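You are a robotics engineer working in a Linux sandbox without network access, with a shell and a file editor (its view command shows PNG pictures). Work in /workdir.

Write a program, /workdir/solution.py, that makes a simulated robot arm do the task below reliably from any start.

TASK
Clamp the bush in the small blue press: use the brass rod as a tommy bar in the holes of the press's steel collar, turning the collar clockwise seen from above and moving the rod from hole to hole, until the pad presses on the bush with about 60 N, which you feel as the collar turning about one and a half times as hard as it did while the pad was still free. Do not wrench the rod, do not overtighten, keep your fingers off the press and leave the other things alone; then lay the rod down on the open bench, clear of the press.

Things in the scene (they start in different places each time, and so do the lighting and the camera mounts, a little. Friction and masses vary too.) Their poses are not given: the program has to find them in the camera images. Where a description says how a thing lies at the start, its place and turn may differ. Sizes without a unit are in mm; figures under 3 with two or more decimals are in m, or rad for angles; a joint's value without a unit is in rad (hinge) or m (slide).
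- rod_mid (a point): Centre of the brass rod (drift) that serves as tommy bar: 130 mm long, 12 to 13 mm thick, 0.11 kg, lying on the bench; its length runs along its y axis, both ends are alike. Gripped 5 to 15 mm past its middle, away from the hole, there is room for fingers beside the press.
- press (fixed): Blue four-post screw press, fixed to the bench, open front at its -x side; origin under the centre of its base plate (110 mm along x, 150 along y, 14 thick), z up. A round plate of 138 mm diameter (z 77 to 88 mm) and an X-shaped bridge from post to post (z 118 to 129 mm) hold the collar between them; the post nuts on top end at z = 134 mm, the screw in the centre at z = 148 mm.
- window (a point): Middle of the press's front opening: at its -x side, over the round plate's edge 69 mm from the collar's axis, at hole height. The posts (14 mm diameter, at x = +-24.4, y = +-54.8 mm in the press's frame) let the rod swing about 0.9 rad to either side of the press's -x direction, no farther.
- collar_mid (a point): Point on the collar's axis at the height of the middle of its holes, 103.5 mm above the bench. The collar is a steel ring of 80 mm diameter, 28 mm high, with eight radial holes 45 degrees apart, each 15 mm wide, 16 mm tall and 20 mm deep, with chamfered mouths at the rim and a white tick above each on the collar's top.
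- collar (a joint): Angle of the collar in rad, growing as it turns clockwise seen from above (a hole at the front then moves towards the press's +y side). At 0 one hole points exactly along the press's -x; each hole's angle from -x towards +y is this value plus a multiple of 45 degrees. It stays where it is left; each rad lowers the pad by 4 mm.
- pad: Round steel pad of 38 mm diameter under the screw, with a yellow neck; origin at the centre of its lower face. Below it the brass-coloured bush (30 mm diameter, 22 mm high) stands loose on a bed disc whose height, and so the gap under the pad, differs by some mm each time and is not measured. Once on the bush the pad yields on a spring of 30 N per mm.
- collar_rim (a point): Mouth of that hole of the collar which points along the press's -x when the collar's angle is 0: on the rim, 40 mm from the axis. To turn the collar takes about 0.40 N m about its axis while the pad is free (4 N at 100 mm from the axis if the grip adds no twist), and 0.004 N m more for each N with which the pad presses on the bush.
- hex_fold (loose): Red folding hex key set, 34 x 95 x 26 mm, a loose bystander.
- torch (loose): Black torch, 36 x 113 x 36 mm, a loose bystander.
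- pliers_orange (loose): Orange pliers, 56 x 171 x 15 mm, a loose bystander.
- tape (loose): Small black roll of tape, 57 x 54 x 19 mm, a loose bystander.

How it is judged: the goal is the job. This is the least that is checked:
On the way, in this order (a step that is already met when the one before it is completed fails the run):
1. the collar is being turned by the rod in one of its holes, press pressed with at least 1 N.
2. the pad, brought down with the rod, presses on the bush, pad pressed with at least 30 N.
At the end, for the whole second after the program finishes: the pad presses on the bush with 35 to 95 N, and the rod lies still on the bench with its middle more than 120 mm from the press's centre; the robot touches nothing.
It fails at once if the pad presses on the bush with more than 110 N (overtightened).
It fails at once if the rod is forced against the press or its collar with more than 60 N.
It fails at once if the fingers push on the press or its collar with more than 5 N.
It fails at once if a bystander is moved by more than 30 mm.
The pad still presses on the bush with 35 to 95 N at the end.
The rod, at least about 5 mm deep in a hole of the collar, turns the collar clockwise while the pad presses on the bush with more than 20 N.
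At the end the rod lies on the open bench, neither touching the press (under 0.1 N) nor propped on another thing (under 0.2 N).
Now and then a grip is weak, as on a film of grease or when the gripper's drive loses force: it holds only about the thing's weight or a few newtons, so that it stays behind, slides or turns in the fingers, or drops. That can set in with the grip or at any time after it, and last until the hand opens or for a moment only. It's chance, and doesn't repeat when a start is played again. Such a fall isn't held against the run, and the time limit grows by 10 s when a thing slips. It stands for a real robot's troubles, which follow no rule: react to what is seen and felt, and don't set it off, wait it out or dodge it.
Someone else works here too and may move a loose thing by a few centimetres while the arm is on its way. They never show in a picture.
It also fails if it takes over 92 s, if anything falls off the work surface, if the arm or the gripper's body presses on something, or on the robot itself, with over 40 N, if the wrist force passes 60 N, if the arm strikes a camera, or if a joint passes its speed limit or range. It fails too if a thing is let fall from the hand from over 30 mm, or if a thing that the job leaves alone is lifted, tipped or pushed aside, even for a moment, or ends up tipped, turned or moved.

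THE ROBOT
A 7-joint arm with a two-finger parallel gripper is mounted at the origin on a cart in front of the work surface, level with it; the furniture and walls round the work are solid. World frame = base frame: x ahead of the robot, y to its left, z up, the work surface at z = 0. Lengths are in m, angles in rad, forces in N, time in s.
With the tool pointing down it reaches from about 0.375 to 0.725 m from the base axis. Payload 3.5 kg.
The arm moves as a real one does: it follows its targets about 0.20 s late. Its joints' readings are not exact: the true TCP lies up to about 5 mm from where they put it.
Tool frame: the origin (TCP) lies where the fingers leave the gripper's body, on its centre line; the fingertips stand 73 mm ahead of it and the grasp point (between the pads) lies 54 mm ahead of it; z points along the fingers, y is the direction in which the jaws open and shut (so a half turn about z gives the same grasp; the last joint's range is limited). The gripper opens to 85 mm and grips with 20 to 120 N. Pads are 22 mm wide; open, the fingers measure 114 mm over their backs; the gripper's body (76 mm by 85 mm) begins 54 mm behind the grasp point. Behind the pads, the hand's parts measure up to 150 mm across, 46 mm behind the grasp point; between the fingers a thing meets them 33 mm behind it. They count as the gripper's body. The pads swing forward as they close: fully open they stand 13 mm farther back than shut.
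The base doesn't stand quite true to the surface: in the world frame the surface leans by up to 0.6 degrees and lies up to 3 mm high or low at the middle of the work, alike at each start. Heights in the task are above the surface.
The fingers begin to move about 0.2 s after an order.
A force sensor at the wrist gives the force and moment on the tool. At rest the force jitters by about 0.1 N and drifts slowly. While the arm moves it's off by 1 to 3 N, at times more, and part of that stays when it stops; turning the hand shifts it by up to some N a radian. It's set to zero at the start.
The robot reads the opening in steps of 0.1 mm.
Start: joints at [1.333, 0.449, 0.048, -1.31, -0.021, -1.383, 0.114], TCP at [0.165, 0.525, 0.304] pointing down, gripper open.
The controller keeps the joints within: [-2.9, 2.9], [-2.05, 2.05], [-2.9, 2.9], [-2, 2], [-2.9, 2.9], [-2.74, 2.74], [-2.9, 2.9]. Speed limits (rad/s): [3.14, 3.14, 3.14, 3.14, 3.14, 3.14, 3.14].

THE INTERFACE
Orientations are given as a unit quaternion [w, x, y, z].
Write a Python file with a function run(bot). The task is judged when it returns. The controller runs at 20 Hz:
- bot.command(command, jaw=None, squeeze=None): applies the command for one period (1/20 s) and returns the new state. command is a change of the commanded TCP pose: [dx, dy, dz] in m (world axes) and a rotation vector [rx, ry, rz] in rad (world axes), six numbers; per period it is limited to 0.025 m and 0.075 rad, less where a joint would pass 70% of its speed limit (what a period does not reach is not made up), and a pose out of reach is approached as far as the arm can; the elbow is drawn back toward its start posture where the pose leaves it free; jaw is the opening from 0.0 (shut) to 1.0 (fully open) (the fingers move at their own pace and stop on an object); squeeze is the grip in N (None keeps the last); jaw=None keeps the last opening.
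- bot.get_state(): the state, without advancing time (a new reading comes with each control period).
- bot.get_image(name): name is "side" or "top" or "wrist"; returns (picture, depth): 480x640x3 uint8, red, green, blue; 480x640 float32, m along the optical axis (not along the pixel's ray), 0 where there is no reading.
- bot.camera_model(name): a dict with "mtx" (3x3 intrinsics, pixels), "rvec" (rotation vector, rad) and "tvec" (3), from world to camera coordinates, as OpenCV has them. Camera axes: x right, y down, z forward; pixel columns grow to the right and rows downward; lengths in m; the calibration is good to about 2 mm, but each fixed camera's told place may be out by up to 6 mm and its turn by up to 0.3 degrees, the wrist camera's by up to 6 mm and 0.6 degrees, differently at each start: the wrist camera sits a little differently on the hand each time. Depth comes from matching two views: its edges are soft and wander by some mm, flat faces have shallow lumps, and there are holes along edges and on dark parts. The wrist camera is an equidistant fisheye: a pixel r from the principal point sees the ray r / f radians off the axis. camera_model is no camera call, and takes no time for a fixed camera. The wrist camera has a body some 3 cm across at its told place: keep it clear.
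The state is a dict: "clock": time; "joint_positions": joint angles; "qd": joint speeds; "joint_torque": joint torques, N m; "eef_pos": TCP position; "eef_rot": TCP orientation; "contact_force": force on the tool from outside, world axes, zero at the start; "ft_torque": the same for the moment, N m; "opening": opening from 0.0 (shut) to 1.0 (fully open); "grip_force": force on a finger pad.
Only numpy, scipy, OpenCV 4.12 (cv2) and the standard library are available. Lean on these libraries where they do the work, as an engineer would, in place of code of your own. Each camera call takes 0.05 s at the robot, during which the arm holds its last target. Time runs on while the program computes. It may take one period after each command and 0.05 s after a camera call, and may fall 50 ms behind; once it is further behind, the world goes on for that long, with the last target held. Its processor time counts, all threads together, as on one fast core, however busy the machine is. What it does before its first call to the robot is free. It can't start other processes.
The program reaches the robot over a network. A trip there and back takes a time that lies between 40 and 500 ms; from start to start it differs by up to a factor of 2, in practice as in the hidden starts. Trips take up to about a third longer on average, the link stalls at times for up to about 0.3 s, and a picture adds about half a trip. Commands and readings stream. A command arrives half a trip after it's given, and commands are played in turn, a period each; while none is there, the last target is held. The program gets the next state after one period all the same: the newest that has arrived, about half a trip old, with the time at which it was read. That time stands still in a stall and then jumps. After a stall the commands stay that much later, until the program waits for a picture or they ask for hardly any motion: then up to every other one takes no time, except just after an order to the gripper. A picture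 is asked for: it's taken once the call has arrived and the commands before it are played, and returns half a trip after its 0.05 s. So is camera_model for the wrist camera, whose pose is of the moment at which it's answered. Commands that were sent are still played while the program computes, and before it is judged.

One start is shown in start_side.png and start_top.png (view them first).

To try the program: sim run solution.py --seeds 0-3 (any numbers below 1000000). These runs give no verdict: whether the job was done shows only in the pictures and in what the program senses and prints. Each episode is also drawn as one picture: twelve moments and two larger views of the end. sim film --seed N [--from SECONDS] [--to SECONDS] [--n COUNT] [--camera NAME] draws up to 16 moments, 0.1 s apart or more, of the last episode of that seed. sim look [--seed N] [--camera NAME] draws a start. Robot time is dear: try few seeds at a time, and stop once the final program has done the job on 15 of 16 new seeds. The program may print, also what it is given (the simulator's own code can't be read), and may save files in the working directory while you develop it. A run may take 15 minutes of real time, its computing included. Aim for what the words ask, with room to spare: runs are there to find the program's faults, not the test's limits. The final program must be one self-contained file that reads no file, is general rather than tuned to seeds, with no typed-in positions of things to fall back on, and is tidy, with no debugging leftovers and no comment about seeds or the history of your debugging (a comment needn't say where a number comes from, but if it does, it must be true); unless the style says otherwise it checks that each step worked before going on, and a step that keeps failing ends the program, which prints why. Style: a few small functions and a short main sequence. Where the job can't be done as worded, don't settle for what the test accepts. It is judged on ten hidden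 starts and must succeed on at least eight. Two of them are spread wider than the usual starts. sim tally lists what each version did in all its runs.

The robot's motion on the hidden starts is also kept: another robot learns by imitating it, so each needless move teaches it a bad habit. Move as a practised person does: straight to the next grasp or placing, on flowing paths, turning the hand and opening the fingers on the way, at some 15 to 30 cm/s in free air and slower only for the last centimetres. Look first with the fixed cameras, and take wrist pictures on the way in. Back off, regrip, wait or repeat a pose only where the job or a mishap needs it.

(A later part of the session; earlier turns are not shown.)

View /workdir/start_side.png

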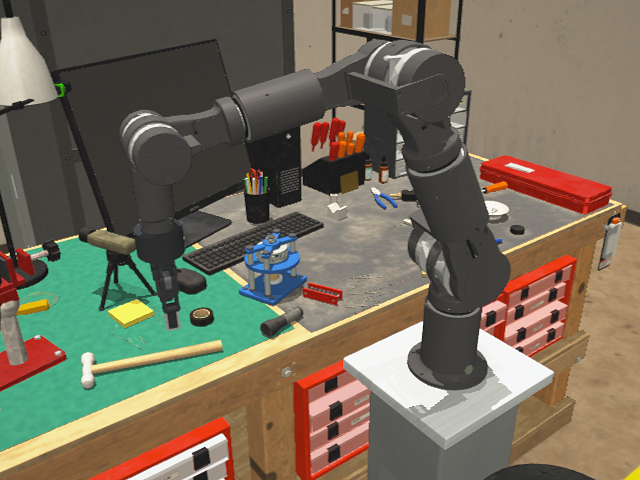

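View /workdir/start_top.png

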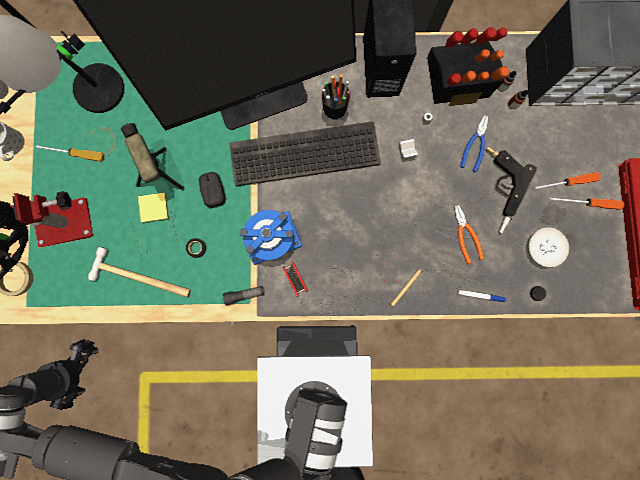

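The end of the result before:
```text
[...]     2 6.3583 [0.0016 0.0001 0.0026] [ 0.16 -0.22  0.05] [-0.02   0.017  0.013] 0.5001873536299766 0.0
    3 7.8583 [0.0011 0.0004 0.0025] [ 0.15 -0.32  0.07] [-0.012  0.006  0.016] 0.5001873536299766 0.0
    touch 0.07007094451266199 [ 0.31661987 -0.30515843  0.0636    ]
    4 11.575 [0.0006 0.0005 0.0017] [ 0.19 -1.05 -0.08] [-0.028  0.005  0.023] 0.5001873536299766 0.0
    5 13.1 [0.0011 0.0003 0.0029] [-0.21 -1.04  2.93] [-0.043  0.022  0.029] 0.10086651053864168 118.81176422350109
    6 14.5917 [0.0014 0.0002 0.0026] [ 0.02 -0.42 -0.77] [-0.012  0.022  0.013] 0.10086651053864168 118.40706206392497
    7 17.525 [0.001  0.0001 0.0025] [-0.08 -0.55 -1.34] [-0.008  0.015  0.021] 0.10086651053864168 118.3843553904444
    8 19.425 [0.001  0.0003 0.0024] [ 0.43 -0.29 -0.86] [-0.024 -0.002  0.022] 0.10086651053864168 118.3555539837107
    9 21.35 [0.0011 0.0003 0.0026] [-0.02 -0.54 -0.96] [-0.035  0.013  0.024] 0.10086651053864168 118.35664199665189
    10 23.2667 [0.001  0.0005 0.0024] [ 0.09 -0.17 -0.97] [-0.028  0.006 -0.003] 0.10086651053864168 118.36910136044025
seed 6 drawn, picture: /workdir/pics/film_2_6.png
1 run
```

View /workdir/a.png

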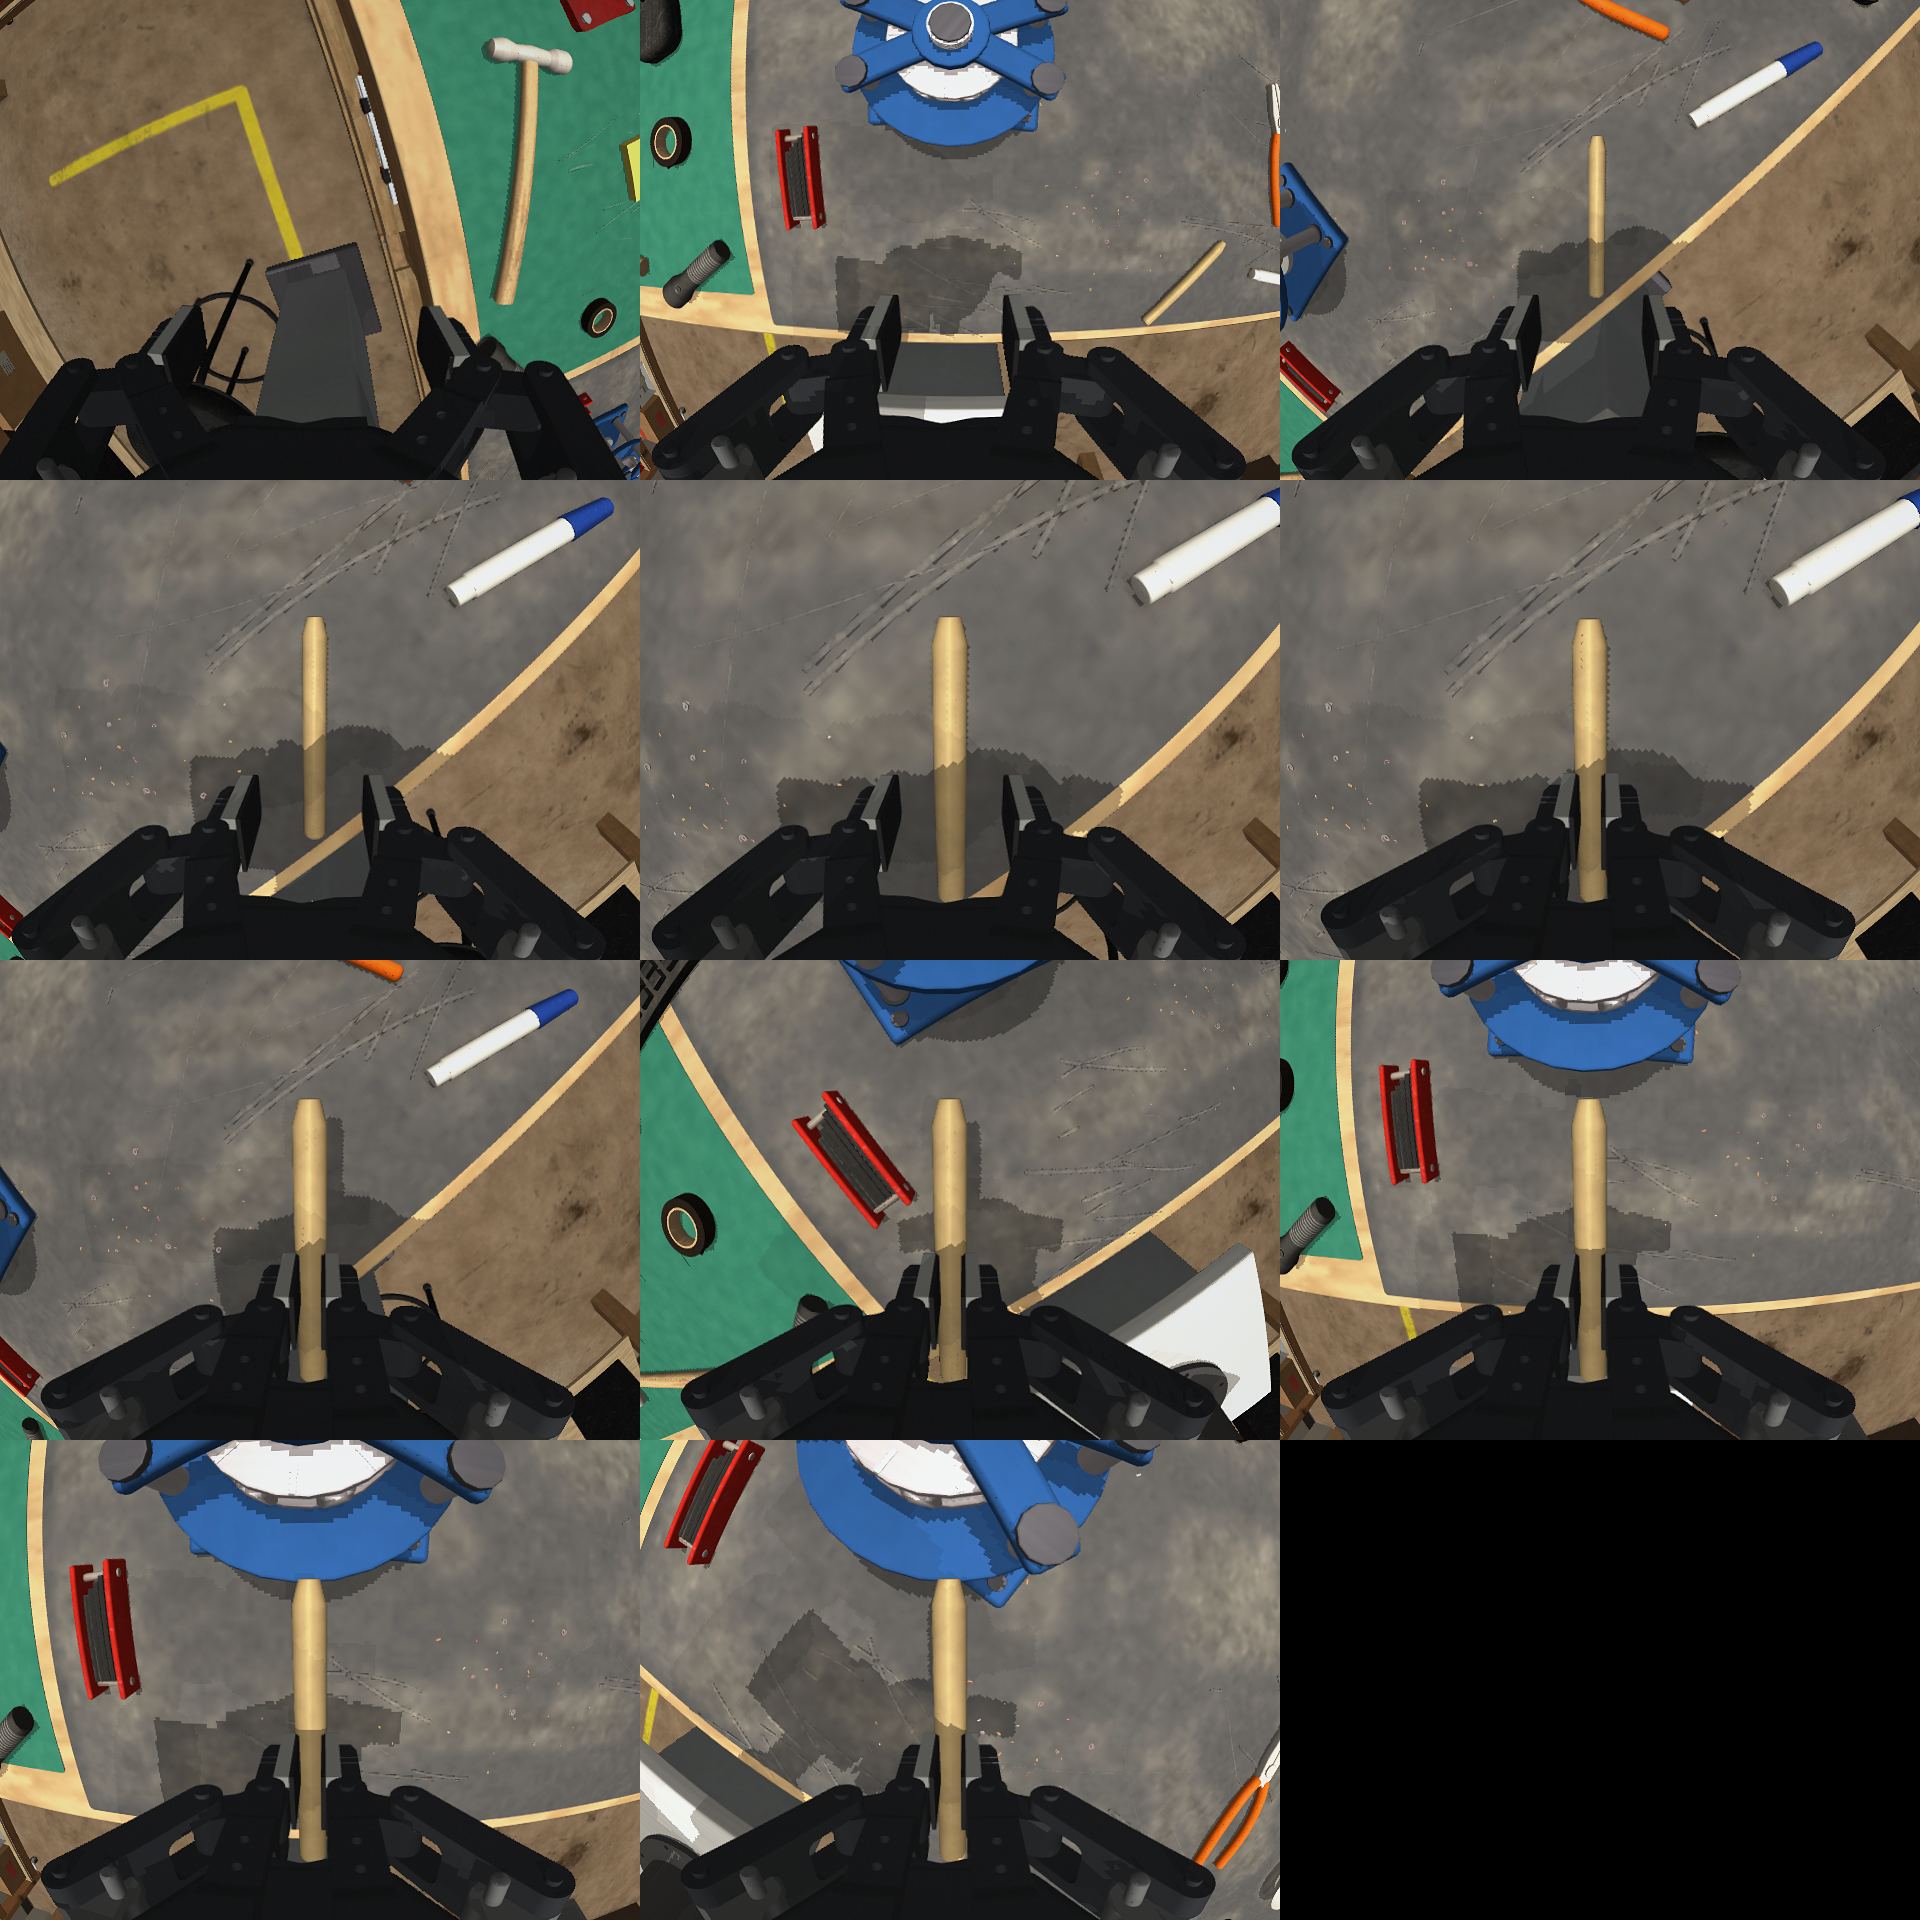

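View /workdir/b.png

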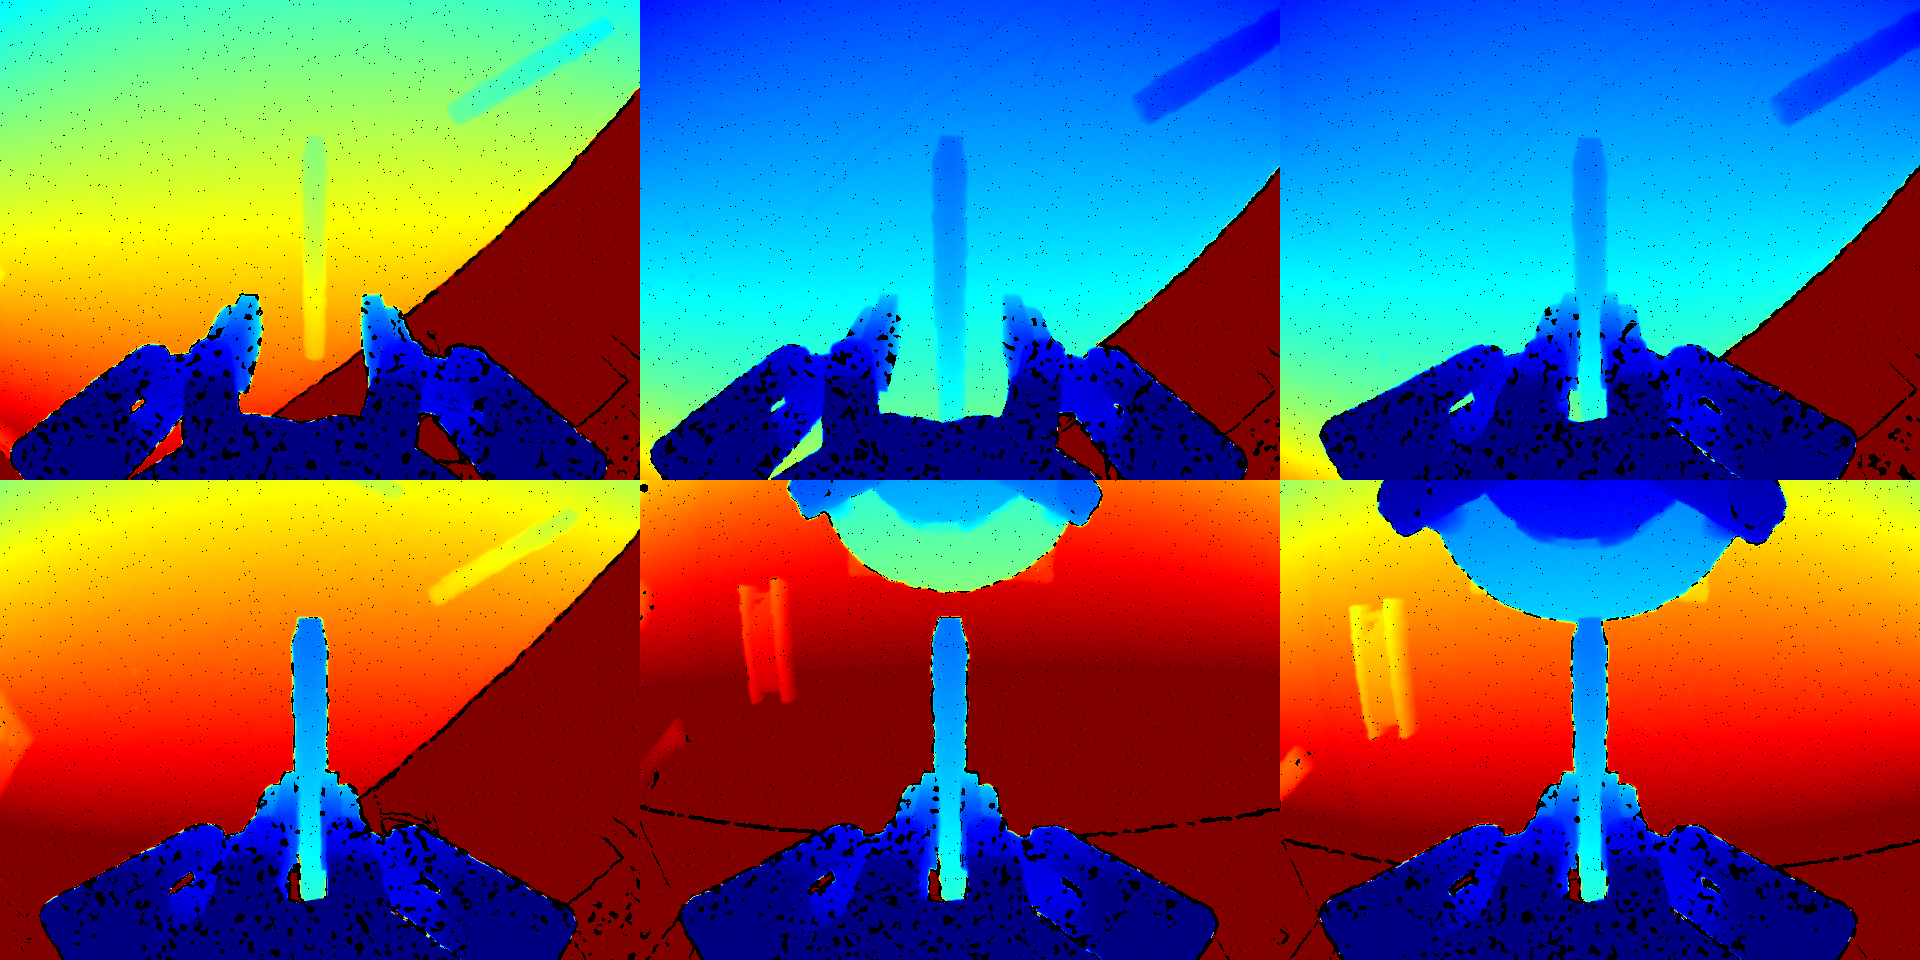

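```bash
cd /workdir; cat > an.py <<'E'
import pickle,cv2,numpy as np
from scipy.spatial.transform import Rotation as R
np.set_printoptions(precision=4,suppress=True,linewidth=170)
def wcloud(dp,m):
    K=m['mtx'];v,u=np.mgrid[:480,:640];x=(u-K[0,2])/K[0,0];y=(v-K[1,2])/K[0,0];r=np.hypot(x,y);k=np.tan(r)/r
    return (np.dstack([x*k*dp,y*k*dp,dp])-m['tvec'])@cv2.Rodrigues(m['rvec'])[0]
def rot(s): return R.from_quat(np.roll(s['eef_rot'],-1))
E
python3 -c "
from an import *
d=pickle.load(open('data/ex0.pkl','rb'))
cv2.imwrite('a.png',np.vstack([cv2.resize(d['pics'][i][0][y:y+100,160:460,::-1],None,fx=5,fy=5,interpolation=cv2.INTER_CUBIC) for i,y in ((1,30),(8,0),(9,0),(10,0))]))
for i,(im,dp,m,s) in enumerate(d['pics']):
  P=wcloud(dp,m);h=cv2.cvtColor(im,cv2.COLOR_RGB2HSV);ok=dp>0
  Rm=cv2.Rodrigues(m['rvec'])[0];Rt=rot(s).as_matrix();print(i,Rt.T@(-Rm.T@m['tvec']-s['eef_pos']),Rt[:,2])
  def pl(k,n):
    q=P[k]
    if len(q)<200:return
    c=q.mean(0);A=np.c_[q[:,:2]-c[:2],np.ones(len(q))];w=abs(q[:,2]-np.median(q[:,2]))<.004
    for _ in range(4):
      x=np.linalg.lstsq(A[w],q[w,2],rcond=None)[0];e=A@x-q[:,2];w=abs(e)<2.5*e[w].std()
    print('   ',n,c[:2],x,e[w].std().round(5))
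  pl(ok&(abs(P[...,2])<.012)&(h[...,1]<50),'table')
  pl(ok&(abs(P[...,2]-.088)<.012)&(h[...,1]>120)&(abs(h[...,0]-107.)<8),'plate')
  pl(ok&(abs(P[...,2]-.117)<.012)&(h[...,2]>200)&(h[...,1]<30),'collar')
  T=(P-s['eef_pos'])@Rt
  k=ok&(abs(h[...,0]-20.)<6)&(h[...,1]>70)&(abs(T[...,1])<.012)&(abs(T[...,0])<.09)
  if i in(2,3,4,5,6,9):
    for x in np.arange(-.04,.08,.02):
      q=T[k&(abs(T[...,0]-x)<.005)];print('      rod',round(x,2),np.percentile(q[:,1],[1,50,99]),np.percentile(q[:,2],[10,30,50]))
    print('      tip',np.percentile(T[k][:,0],[.1,99.9]))
  f=ok&(h[...,2]<90)&(dp<.17)&(abs(T[...,0])<.02)&(T[...,2]>.045)&(T[...,2]<.085)
  if i in(0,1,2,3,9):print('   fing',np.percentile(T[f],[1,50,99],axis=0).T)
for t,p,q,s in d['log']:
  if 9<s['clock']<12.5:print(t,round(s['clock'],2),p[2].round(4),s['eef_pos'][2].round(4),s['contact_force'],s['ft_torque'],round(s['opening'],3))
"
```

View /workdir/a.png

```text
0 [ 0.0742  0.007  -0.0696] [-0.0056 -0.0038 -1.    ]
    table [0.4668 0.0671] [0.0037 0.0035 0.0021] 0.00074
    plate [0.5387 0.0027] [ 0.0018 -0.0926  0.0893] 0.001
   fing [[-0.0178  0.003   0.0111]
 [-0.0733  0.0438  0.0697]
 [ 0.0451  0.0488  0.0798]]
1 [ 0.0741  0.0071 -0.0696] [ 0.0064 -0.0045 -1.    ]
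    table [ 0.4298 -0.1334] [0.0095 0.0028 0.004 ] 0.00074
    plate [ 0.4963 -0.0516] [0.0128 0.0026 0.0922] 0.00072
    collar [ 0.5068 -0.0516] [0.0166 0.0006 0.1219] 0.00072
   fing [[-0.0175  0.0052  0.0106]
 [-0.0447 -0.0201  0.0479]
 [ 0.0452  0.0531  0.0796]]
2 [ 0.0741  0.0071 -0.0696] [ 0.0012 -0.0072 -1.    ]
    table [ 0.4109 -0.2983] [ 0.01   -0.0004  0.0045] 0.00071
    plate [ 0.471  -0.0816] [-0.8774 -0.3596  0.0869] 0.00226
      rod -0.04 [-0.0058  0.0001  0.0065] [0.2066 0.2072 0.2078]
      rod -0.02 [-0.0064  0.0003  0.0065] [0.2065 0.2074 0.2083]
      rod 0.0 [-0.006   0.0004  0.0065] [0.2067 0.2072 0.2078]
      rod 0.02 [-0.0059  0.0005  0.0065] [0.2064 0.2074 0.2082]
      rod 0.04 [-0.0058  0.0006  0.0073] [0.2065 0.2072 0.2078]
      rod 0.06 [-0.005   0.0014  0.0073] [0.2069 0.2079 0.2087]
      tip [-0.0896  0.0679]
   fing [[-0.0171  0.0059  0.0108]
 [-0.0422  0.0226  0.0456]
 [ 0.0452  0.0524  0.0768]]
3 [ 0.0742  0.0071 -0.0695] [ 0.0014 -0.0062 -1.    ]
    table [ 0.3858 -0.3129] [ 0.0091 -0.0012  0.0041] 0.00064
      rod -0.04 [-0.0053  0.0009  0.0073] [0.1169 0.1175 0.118 ]
      rod -0.02 [-0.0054  0.0011  0.0073] [0.1168 0.1174 0.1179]
      rod 0.0 [-0.005   0.0014  0.0073] [0.1168 0.1174 0.1179]
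      rod 0.02 [-0.0047  0.002   0.0078] [0.1167 0.1174 0.118 ]
      rod 0.04 [-0.005   0.0017  0.0078] [0.1165 0.1173 0.1179]
      rod 0.06 [-0.0046  0.0018  0.0078] [0.1168 0.1177 0.1183]
      tip [-0.0895  0.0695]
   fing [[-0.017   0.0057  0.0108]
 [-0.0451  0.0225  0.0446]
 [ 0.0452  0.0534  0.0795]]
4 [ 0.0743  0.007  -0.0699] [ 0.0001 -0.0057 -1.    ]
    table [ 0.3704 -0.3296] [ 0.0108 -0.0021  0.0052] 0.00061
      rod -0.04 [-0.0062  0.0008  0.0066] [0.0589 0.0596 0.0602]
      rod -0.02 [-0.0057  0.0011  0.0071] [0.0589 0.0595 0.0602]
      rod 0.0 [-0.0056  0.0012  0.0071] [0.0588 0.0595 0.0601]
      rod 0.02 [-0.0056  0.0011  0.0075] [0.0588 0.0594 0.06  ]
      rod 0.04 [-0.005   0.0014  0.0075] [0.0586 0.0592 0.0598]
      rod 0.06 [-0.005   0.0016  0.0078] [0.0586 0.0593 0.0599]
      tip [-0.0571  0.0714]
5 [ 0.0742  0.007  -0.0696] [ 0.0006 -0.0064 -1.    ]
    table [ 0.3729 -0.3275] [ 0.01   -0.0014  0.0045] 0.00061
      rod -0.04 [-0.0051  0.0008  0.0071] [0.0608 0.0614 0.0619]
      rod -0.02 [-0.004   0.0008  0.0052] [0.0587 0.0609 0.0614]
      rod 0.0 [-0.0028  0.0011  0.0053] [0.0571 0.0606 0.0612]
      rod 0.02 [-0.0052  0.0015  0.0076] [0.0608 0.0614 0.0619]
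      rod 0.04 [-0.0049  0.0014  0.0075] [0.0606 0.0613 0.0618]
      rod 0.06 [-0.005   0.0015  0.0075] [0.0607 0.0615 0.0622]
      tip [-0.0587  0.0702]
6 [ 0.0746  0.0071 -0.0701] [ 0.0013 -0.0074 -1.    ]
    table [ 0.4    -0.3024] [ 0.0112 -0.0017  0.0052] 0.00067
      rod -0.04 [-0.0045  0.0009  0.0067] [0.0604 0.061  0.0614]
      rod -0.02 [-0.0039  0.0008  0.0052] [0.0586 0.0605 0.061 ]
      rod 0.0 [-0.003   0.0011  0.0077] [0.0584 0.0604 0.0609]
      rod 0.02 [-0.0065  0.0015  0.0072] [0.0604 0.061  0.0616]
      rod 0.04 [-0.007   0.0014  0.0076] [0.0603 0.0609 0.0614]
      rod 0.06 [-0.0064  0.0016  0.0076] [0.0603 0.0611 0.0617]
      tip [-0.0827  0.0706]
7 [ 0.0742  0.007  -0.0696] [ 0.002  -0.0065 -1.    ]
    table [ 0.3829 -0.0258] [0.0129 0.0057 0.003 ] 0.0007
    plate [ 0.4799 -0.0179] [ 0.025  -0.0003  0.0914] 0.00077
8 [ 0.0742  0.007  -0.0697] [ 0.0049 -0.0045 -1.    ]
    table [ 0.4137 -0.1124] [0.0091 0.0025 0.0038] 0.00068
    plate [ 0.4862 -0.0505] [0.01   0.0024 0.092 ] 0.00069
    collar [ 0.5016 -0.0511] [0.0134 0.0022 0.1217] 0.0007
9 [ 0.0742  0.007  -0.0696] [ 0.0054 -0.0042 -1.    ]
    table [ 0.4187 -0.1014] [0.0088 0.0021 0.0037] 0.00065
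    plate [ 0.4863 -0.0511] [0.0115 0.0021 0.0918] 0.00065
    collar [ 0.5017 -0.0512] [0.0086 0.0013 0.1215] 0.00069
      rod -0.04 [-0.005   0.0009  0.0071] [0.0607 0.0613 0.0617]
      rod -0.02 [-0.0041  0.0007  0.0051] [0.06   0.061  0.0613]
      rod 0.0 [-0.007   0.0011  0.0077] [0.0587 0.0608 0.0613]
      rod 0.02 [-0.0054  0.0015  0.0076] [0.0607 0.0614 0.0619]
      rod 0.04 [-0.0063  0.0014  0.0076] [0.0607 0.0613 0.062 ]
      rod 0.06 [-0.0069  0.0015  0.0075] [0.0608 0.0616 0.0622]
      tip [-0.0701  0.0702]
   fing [[-0.0144  0.0079  0.0111]
 [-0.0387 -0.0028  0.04  ]
 [ 0.0451  0.0531  0.0763]]
10 [ 0.0742  0.0071 -0.0697] [ 0.0067 -0.0003 -1.    ]
    table [ 0.4473 -0.1522] [ 0.0075 -0.0028  0.0044] 0.00065
    plate [ 0.4928 -0.0661] [ 0.0083 -0.0021  0.0918] 0.00067
    collar [ 0.5033 -0.0611] [ 0.0061 -0.0056  0.1215] 0.00067
touch 9.02 0.084 0.0894 [ 0.2815 -0.0915  0.6158] [-0.0165  0.0011  0.019 ] 0.5
touch 9.07 0.0834 0.0889 [ 0.1667 -0.3961  0.12  ] [-0.0206  0.0074  0.0231] 0.5
touch 9.12 0.0828 0.0883 [ 0.0315 -0.5285 -0.1778] [-0.0215 -0.0052  0.0248] 0.5
touch 9.17 0.0822 0.0878 [-0.2027 -0.8709  0.3815] [-0.0292  0.0159  0.0215] 0.5
touch 9.22 0.0816 0.0872 [ 0.0511 -1.3364 -0.1004] [-0.0236  0.0067  0.0439] 0.5
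touch 9.27 0.081 0.0866 [ 0.1061 -1.4323 -0.1939] [-0.0345  0.0026  0.041 ] 0.5
touch 9.32 0.0804 0.086 [ 0.2383 -1.2958  0.3346] [-0.0303 -0.0096  0.0401] 0.5
touch 9.37 0.0798 0.0854 [ 0.4579 -1.1727 -0.0352] [-0.0483  0.0001  0.0444] 0.5
touch 9.42 0.0792 0.0848 [ 0.4717 -1.2368 -0.3471] [-0.0514 -0.0079  0.0449] 0.5
touch 9.47 0.0786 0.0842 [-0.0314 -1.1807  0.0439] [-0.045   0.0055  0.0458] 0.5
touch 9.52 0.078 0.0836 [-0.1444 -1.288   0.0558] [-0.0392  0.0108  0.0387] 0.5
touch 9.57 0.0774 0.083 [ 0.3617 -0.7007  0.217 ] [-0.0295  0.0025  0.0364] 0.5
touch 9.62 0.0768 0.0824 [ 0.2074 -0.8721  0.4911] [-0.0345  0.019   0.0237] 0.5
touch 9.65 0.0762 0.082 [ 0.2522 -0.5886  0.052 ] [-0.0265  0.0018  0.025 ] 0.5
touch 9.71 0.0756 0.0813 [-0.3307 -0.4099  0.0147] [-0.0368  0.0158  0.0296] 0.5
touch 9.77 0.075 0.0806 [-0.1538 -0.9152  0.0543] [-0.0408  0.0046  0.0173] 0.5
touch 9.81 0.0744 0.0801 [ 0.0865 -0.7454  0.4581] [-0.0258  0.0101  0.0161] 0.5
touch 9.81 0.0738 0.0801 [ 0.0865 -0.7454  0.4581] [-0.0258  0.0101  0.0161] 0.5
touch 9.92 0.0732 0.0788 [-0.5044 -0.2936  0.1347] [-0.0115  0.0169  0.0199] 0.5
touch 9.96 0.0726 0.0783 [-0.7274 -0.4716 -0.1338] [-0.0237  0.0112  0.0181] 0.5
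touch 10.01 0.072 0.0778 [-0.2665 -0.3401 -0.092 ] [-0.0171  0.0064  0.0123] 0.5
touch 10.07 0.0714 0.0771 [-0.359  -0.161   0.4985] [-0.0144  0.0143 -0.0012] 0.5
touch 10.11 0.0708 0.0766 [-0.2606 -0.1403  0.4157] [-0.0255  0.0265  0.0106] 0.5
touch 10.17 0.0702 0.076 [-0.1881 -0.4254  0.6464] [-0.0234  0.031   0.0198] 0.5
touch 10.21 0.0696 0.0755 [-0.1807 -1.026   0.5354] [-0.0305  0.0242  0.0246] 0.5
touch 10.27 0.069 0.0748 [ 0.0199 -0.5275  0.152 ] [-0.0328  0.0142  0.0299] 0.5
touch 10.31 0.0684 0.0743 [-0.1955 -1.125   0.4128] [-0.0332  0.0176  0.0248] 0.5
touch 10.37 0.0678 0.0736 [-0.7    -0.6381 -0.1011] [-0.0314  0.0129  0.0353] 0.5
touch 10.42 0.0672 0.073 [-0.7878 -0.8484  0.2162] [-0.0251  0.0199  0.0281] 0.5
touch 10.47 0.0666 0.0724 [-0.2678 -0.4302  0.2492] [-0.0325  0.0124  0.0101] 0.5
touch 10.48 0.066 0.0722 [-0.1228 -0.153   0.2845] [-0.0269  0.0179  0.0204] 0.5
touch 10.48 0.0654 0.0722 [-0.1228 -0.153   0.2845] [-0.0269  0.0179  0.0204] 0.5
touch 10.62 0.0648 0.0706 [-0.0604 -0.8639  0.3928] [-0.0237  0.0222  0.0191] 0.5
touch 10.67 0.0642 0.0701 [-0.2682 -0.6481  3.8035] [ 0.089  -0.0875  0.0191] 0.5
touch 10.72 0.0636 0.0701 [-0.3912 -0.6733  8.9637] [ 0.1542 -0.1363  0.0274] 0.5
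move 10.77 0.0652 0.07 [-0.8173 -0.7168 13.0794] [ 0.1949 -0.183   0.0182] 0.5
move 10.82 0.0688 0.0699 [ 0.0413 -0.2641 18.9104] [ 0.3604 -0.3608  0.0237] 0.5
move 10.86 0.0724 0.0699 [ 0.3145 -0.1943 23.7105] [ 0.4758 -0.4954  0.0093] 0.5
move 10.91 0.0741 0.0698 [-0.1277  0.4432 30.8799] [ 0.752  -0.5558  0.0243] 0.5
hold 10.97 0.0741 0.0697 [-0.8394  2.0679 36.0091] [ 1.0487 -0.4062  0.017 ] 0.5
hold 11.02 0.0741 0.0697 [-1.1114  2.1235 36.0818] [ 1.0334 -0.3978  0.0158] 0.5
hold 11.06 0.0741 0.0698 [-1.1234  1.6097 32.719 ] [ 0.8736 -0.3297  0.0212] 0.5
hold 11.12 0.0741 0.07 [-0.7205 -1.2013  9.6424] [ 0.0272 -0.0571  0.032 ] 0.5
hold 11.16 0.0741 0.0703 [ 0.8461 -1.5238 -0.1158] [-0.0844 -0.0333  0.0119] 0.5
hold 11.22 0.0741 0.0711 [ 0.4255 -0.7405  0.4608] [-0.0266  0.0048  0.0396] 0.5
hold 11.27 0.0741 0.0721 [-0.1077 -1.2371  0.2423] [-0.0227  0.0101  0.0264] 0.5
hold 11.32 0.0741 0.073 [-0.4177 -0.613   0.0076] [-0.0238  0.0246  0.0296] 0.5
hold 11.37 0.0741 0.0738 [-0.2308 -0.9404 -0.3635] [-0.0305  0.0184  0.0253] 0.5
hold 11.42 0.0741 0.0745 [-0.2412 -0.5587  0.1298] [-0.0392  0.0011  0.0286] 0.5
hold 11.68 0.0741 0.0762 [ 0.1433 -1.1129  0.0101] [-0.03    0.0162  0.0356] 0.5
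hold 11.73 0.0741 0.0763 [ 0.0834 -0.5252 -0.0606] [-0.0271  0.0047  0.0145] 0.5
hold 11.78 0.0741 0.0764 [ 0.1094 -0.7308  0.3239] [-0.0393  0.0091  0.0219] 0.5
hold 11.82 0.0741 0.0764 [ 0.0466 -0.7727  0.1781] [-0.0252  0.0087  0.029 ] 0.5
hold 11.88 0.0741 0.0765 [-0.226  -0.6659  0.2681] [-0.0394  0.0095  0.0327] 0.5
hold 11.93 0.0741 0.0765 [-0.048  -0.9496  0.0607] [-0.0275  0.0074  0.0256] 0.445
hold 11.97 0.0741 0.0765 [-0.2573 -0.6883  0.0945] [-0.0289  0.0182  0.0255] 0.373
hold 12.03 0.0741 0.0765 [-0.2582 -0.597   0.032 ] [-0.0276  0.0246  0.02  ] 0.271
hold 12.07 0.0741 0.0766 [-0.1705 -0.8842 -0.0578] [-0.0329  0.0234  0.0243] 0.198
hold 12.13 0.0741 0.0769 [ 0.0298 -0.6693  6.5187] [ 0.0258 -0.0466  0.0049] 0.111
hold 12.18 0.0741 0.077 [-0.3426 -0.8875  2.6082] [-0.0683  0.0152  0.0346] 0.101
hold 12.22 0.0741 0.077 [-0.337  -0.8758  2.7595] [-0.0579  0.0287  0.0386] 0.101
hold 12.22 0.0741 0.077 [-0.337  -0.8758  2.7595] [-0.0579  0.0287  0.0386] 0.101
hold 12.22 0.0741 0.077 [-0.337  -0.8758  2.7595] [-0.0579  0.0287  0.0386] 0.101
hold 12.38 0.0741 0.077 [-0.4857 -1.0255  3.0776] [-0.04    0.0257  0.0326] 0.101
hold 12.43 0.0741 0.077 [-0.2664 -0.8746  2.9943] [-0.0336  0.0175  0.0282] 0.101
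hold 12.48 0.0741 0.077 [-0.2805 -0.8303  2.9935] [-0.0375  0.0254  0.0271] 0.101
```

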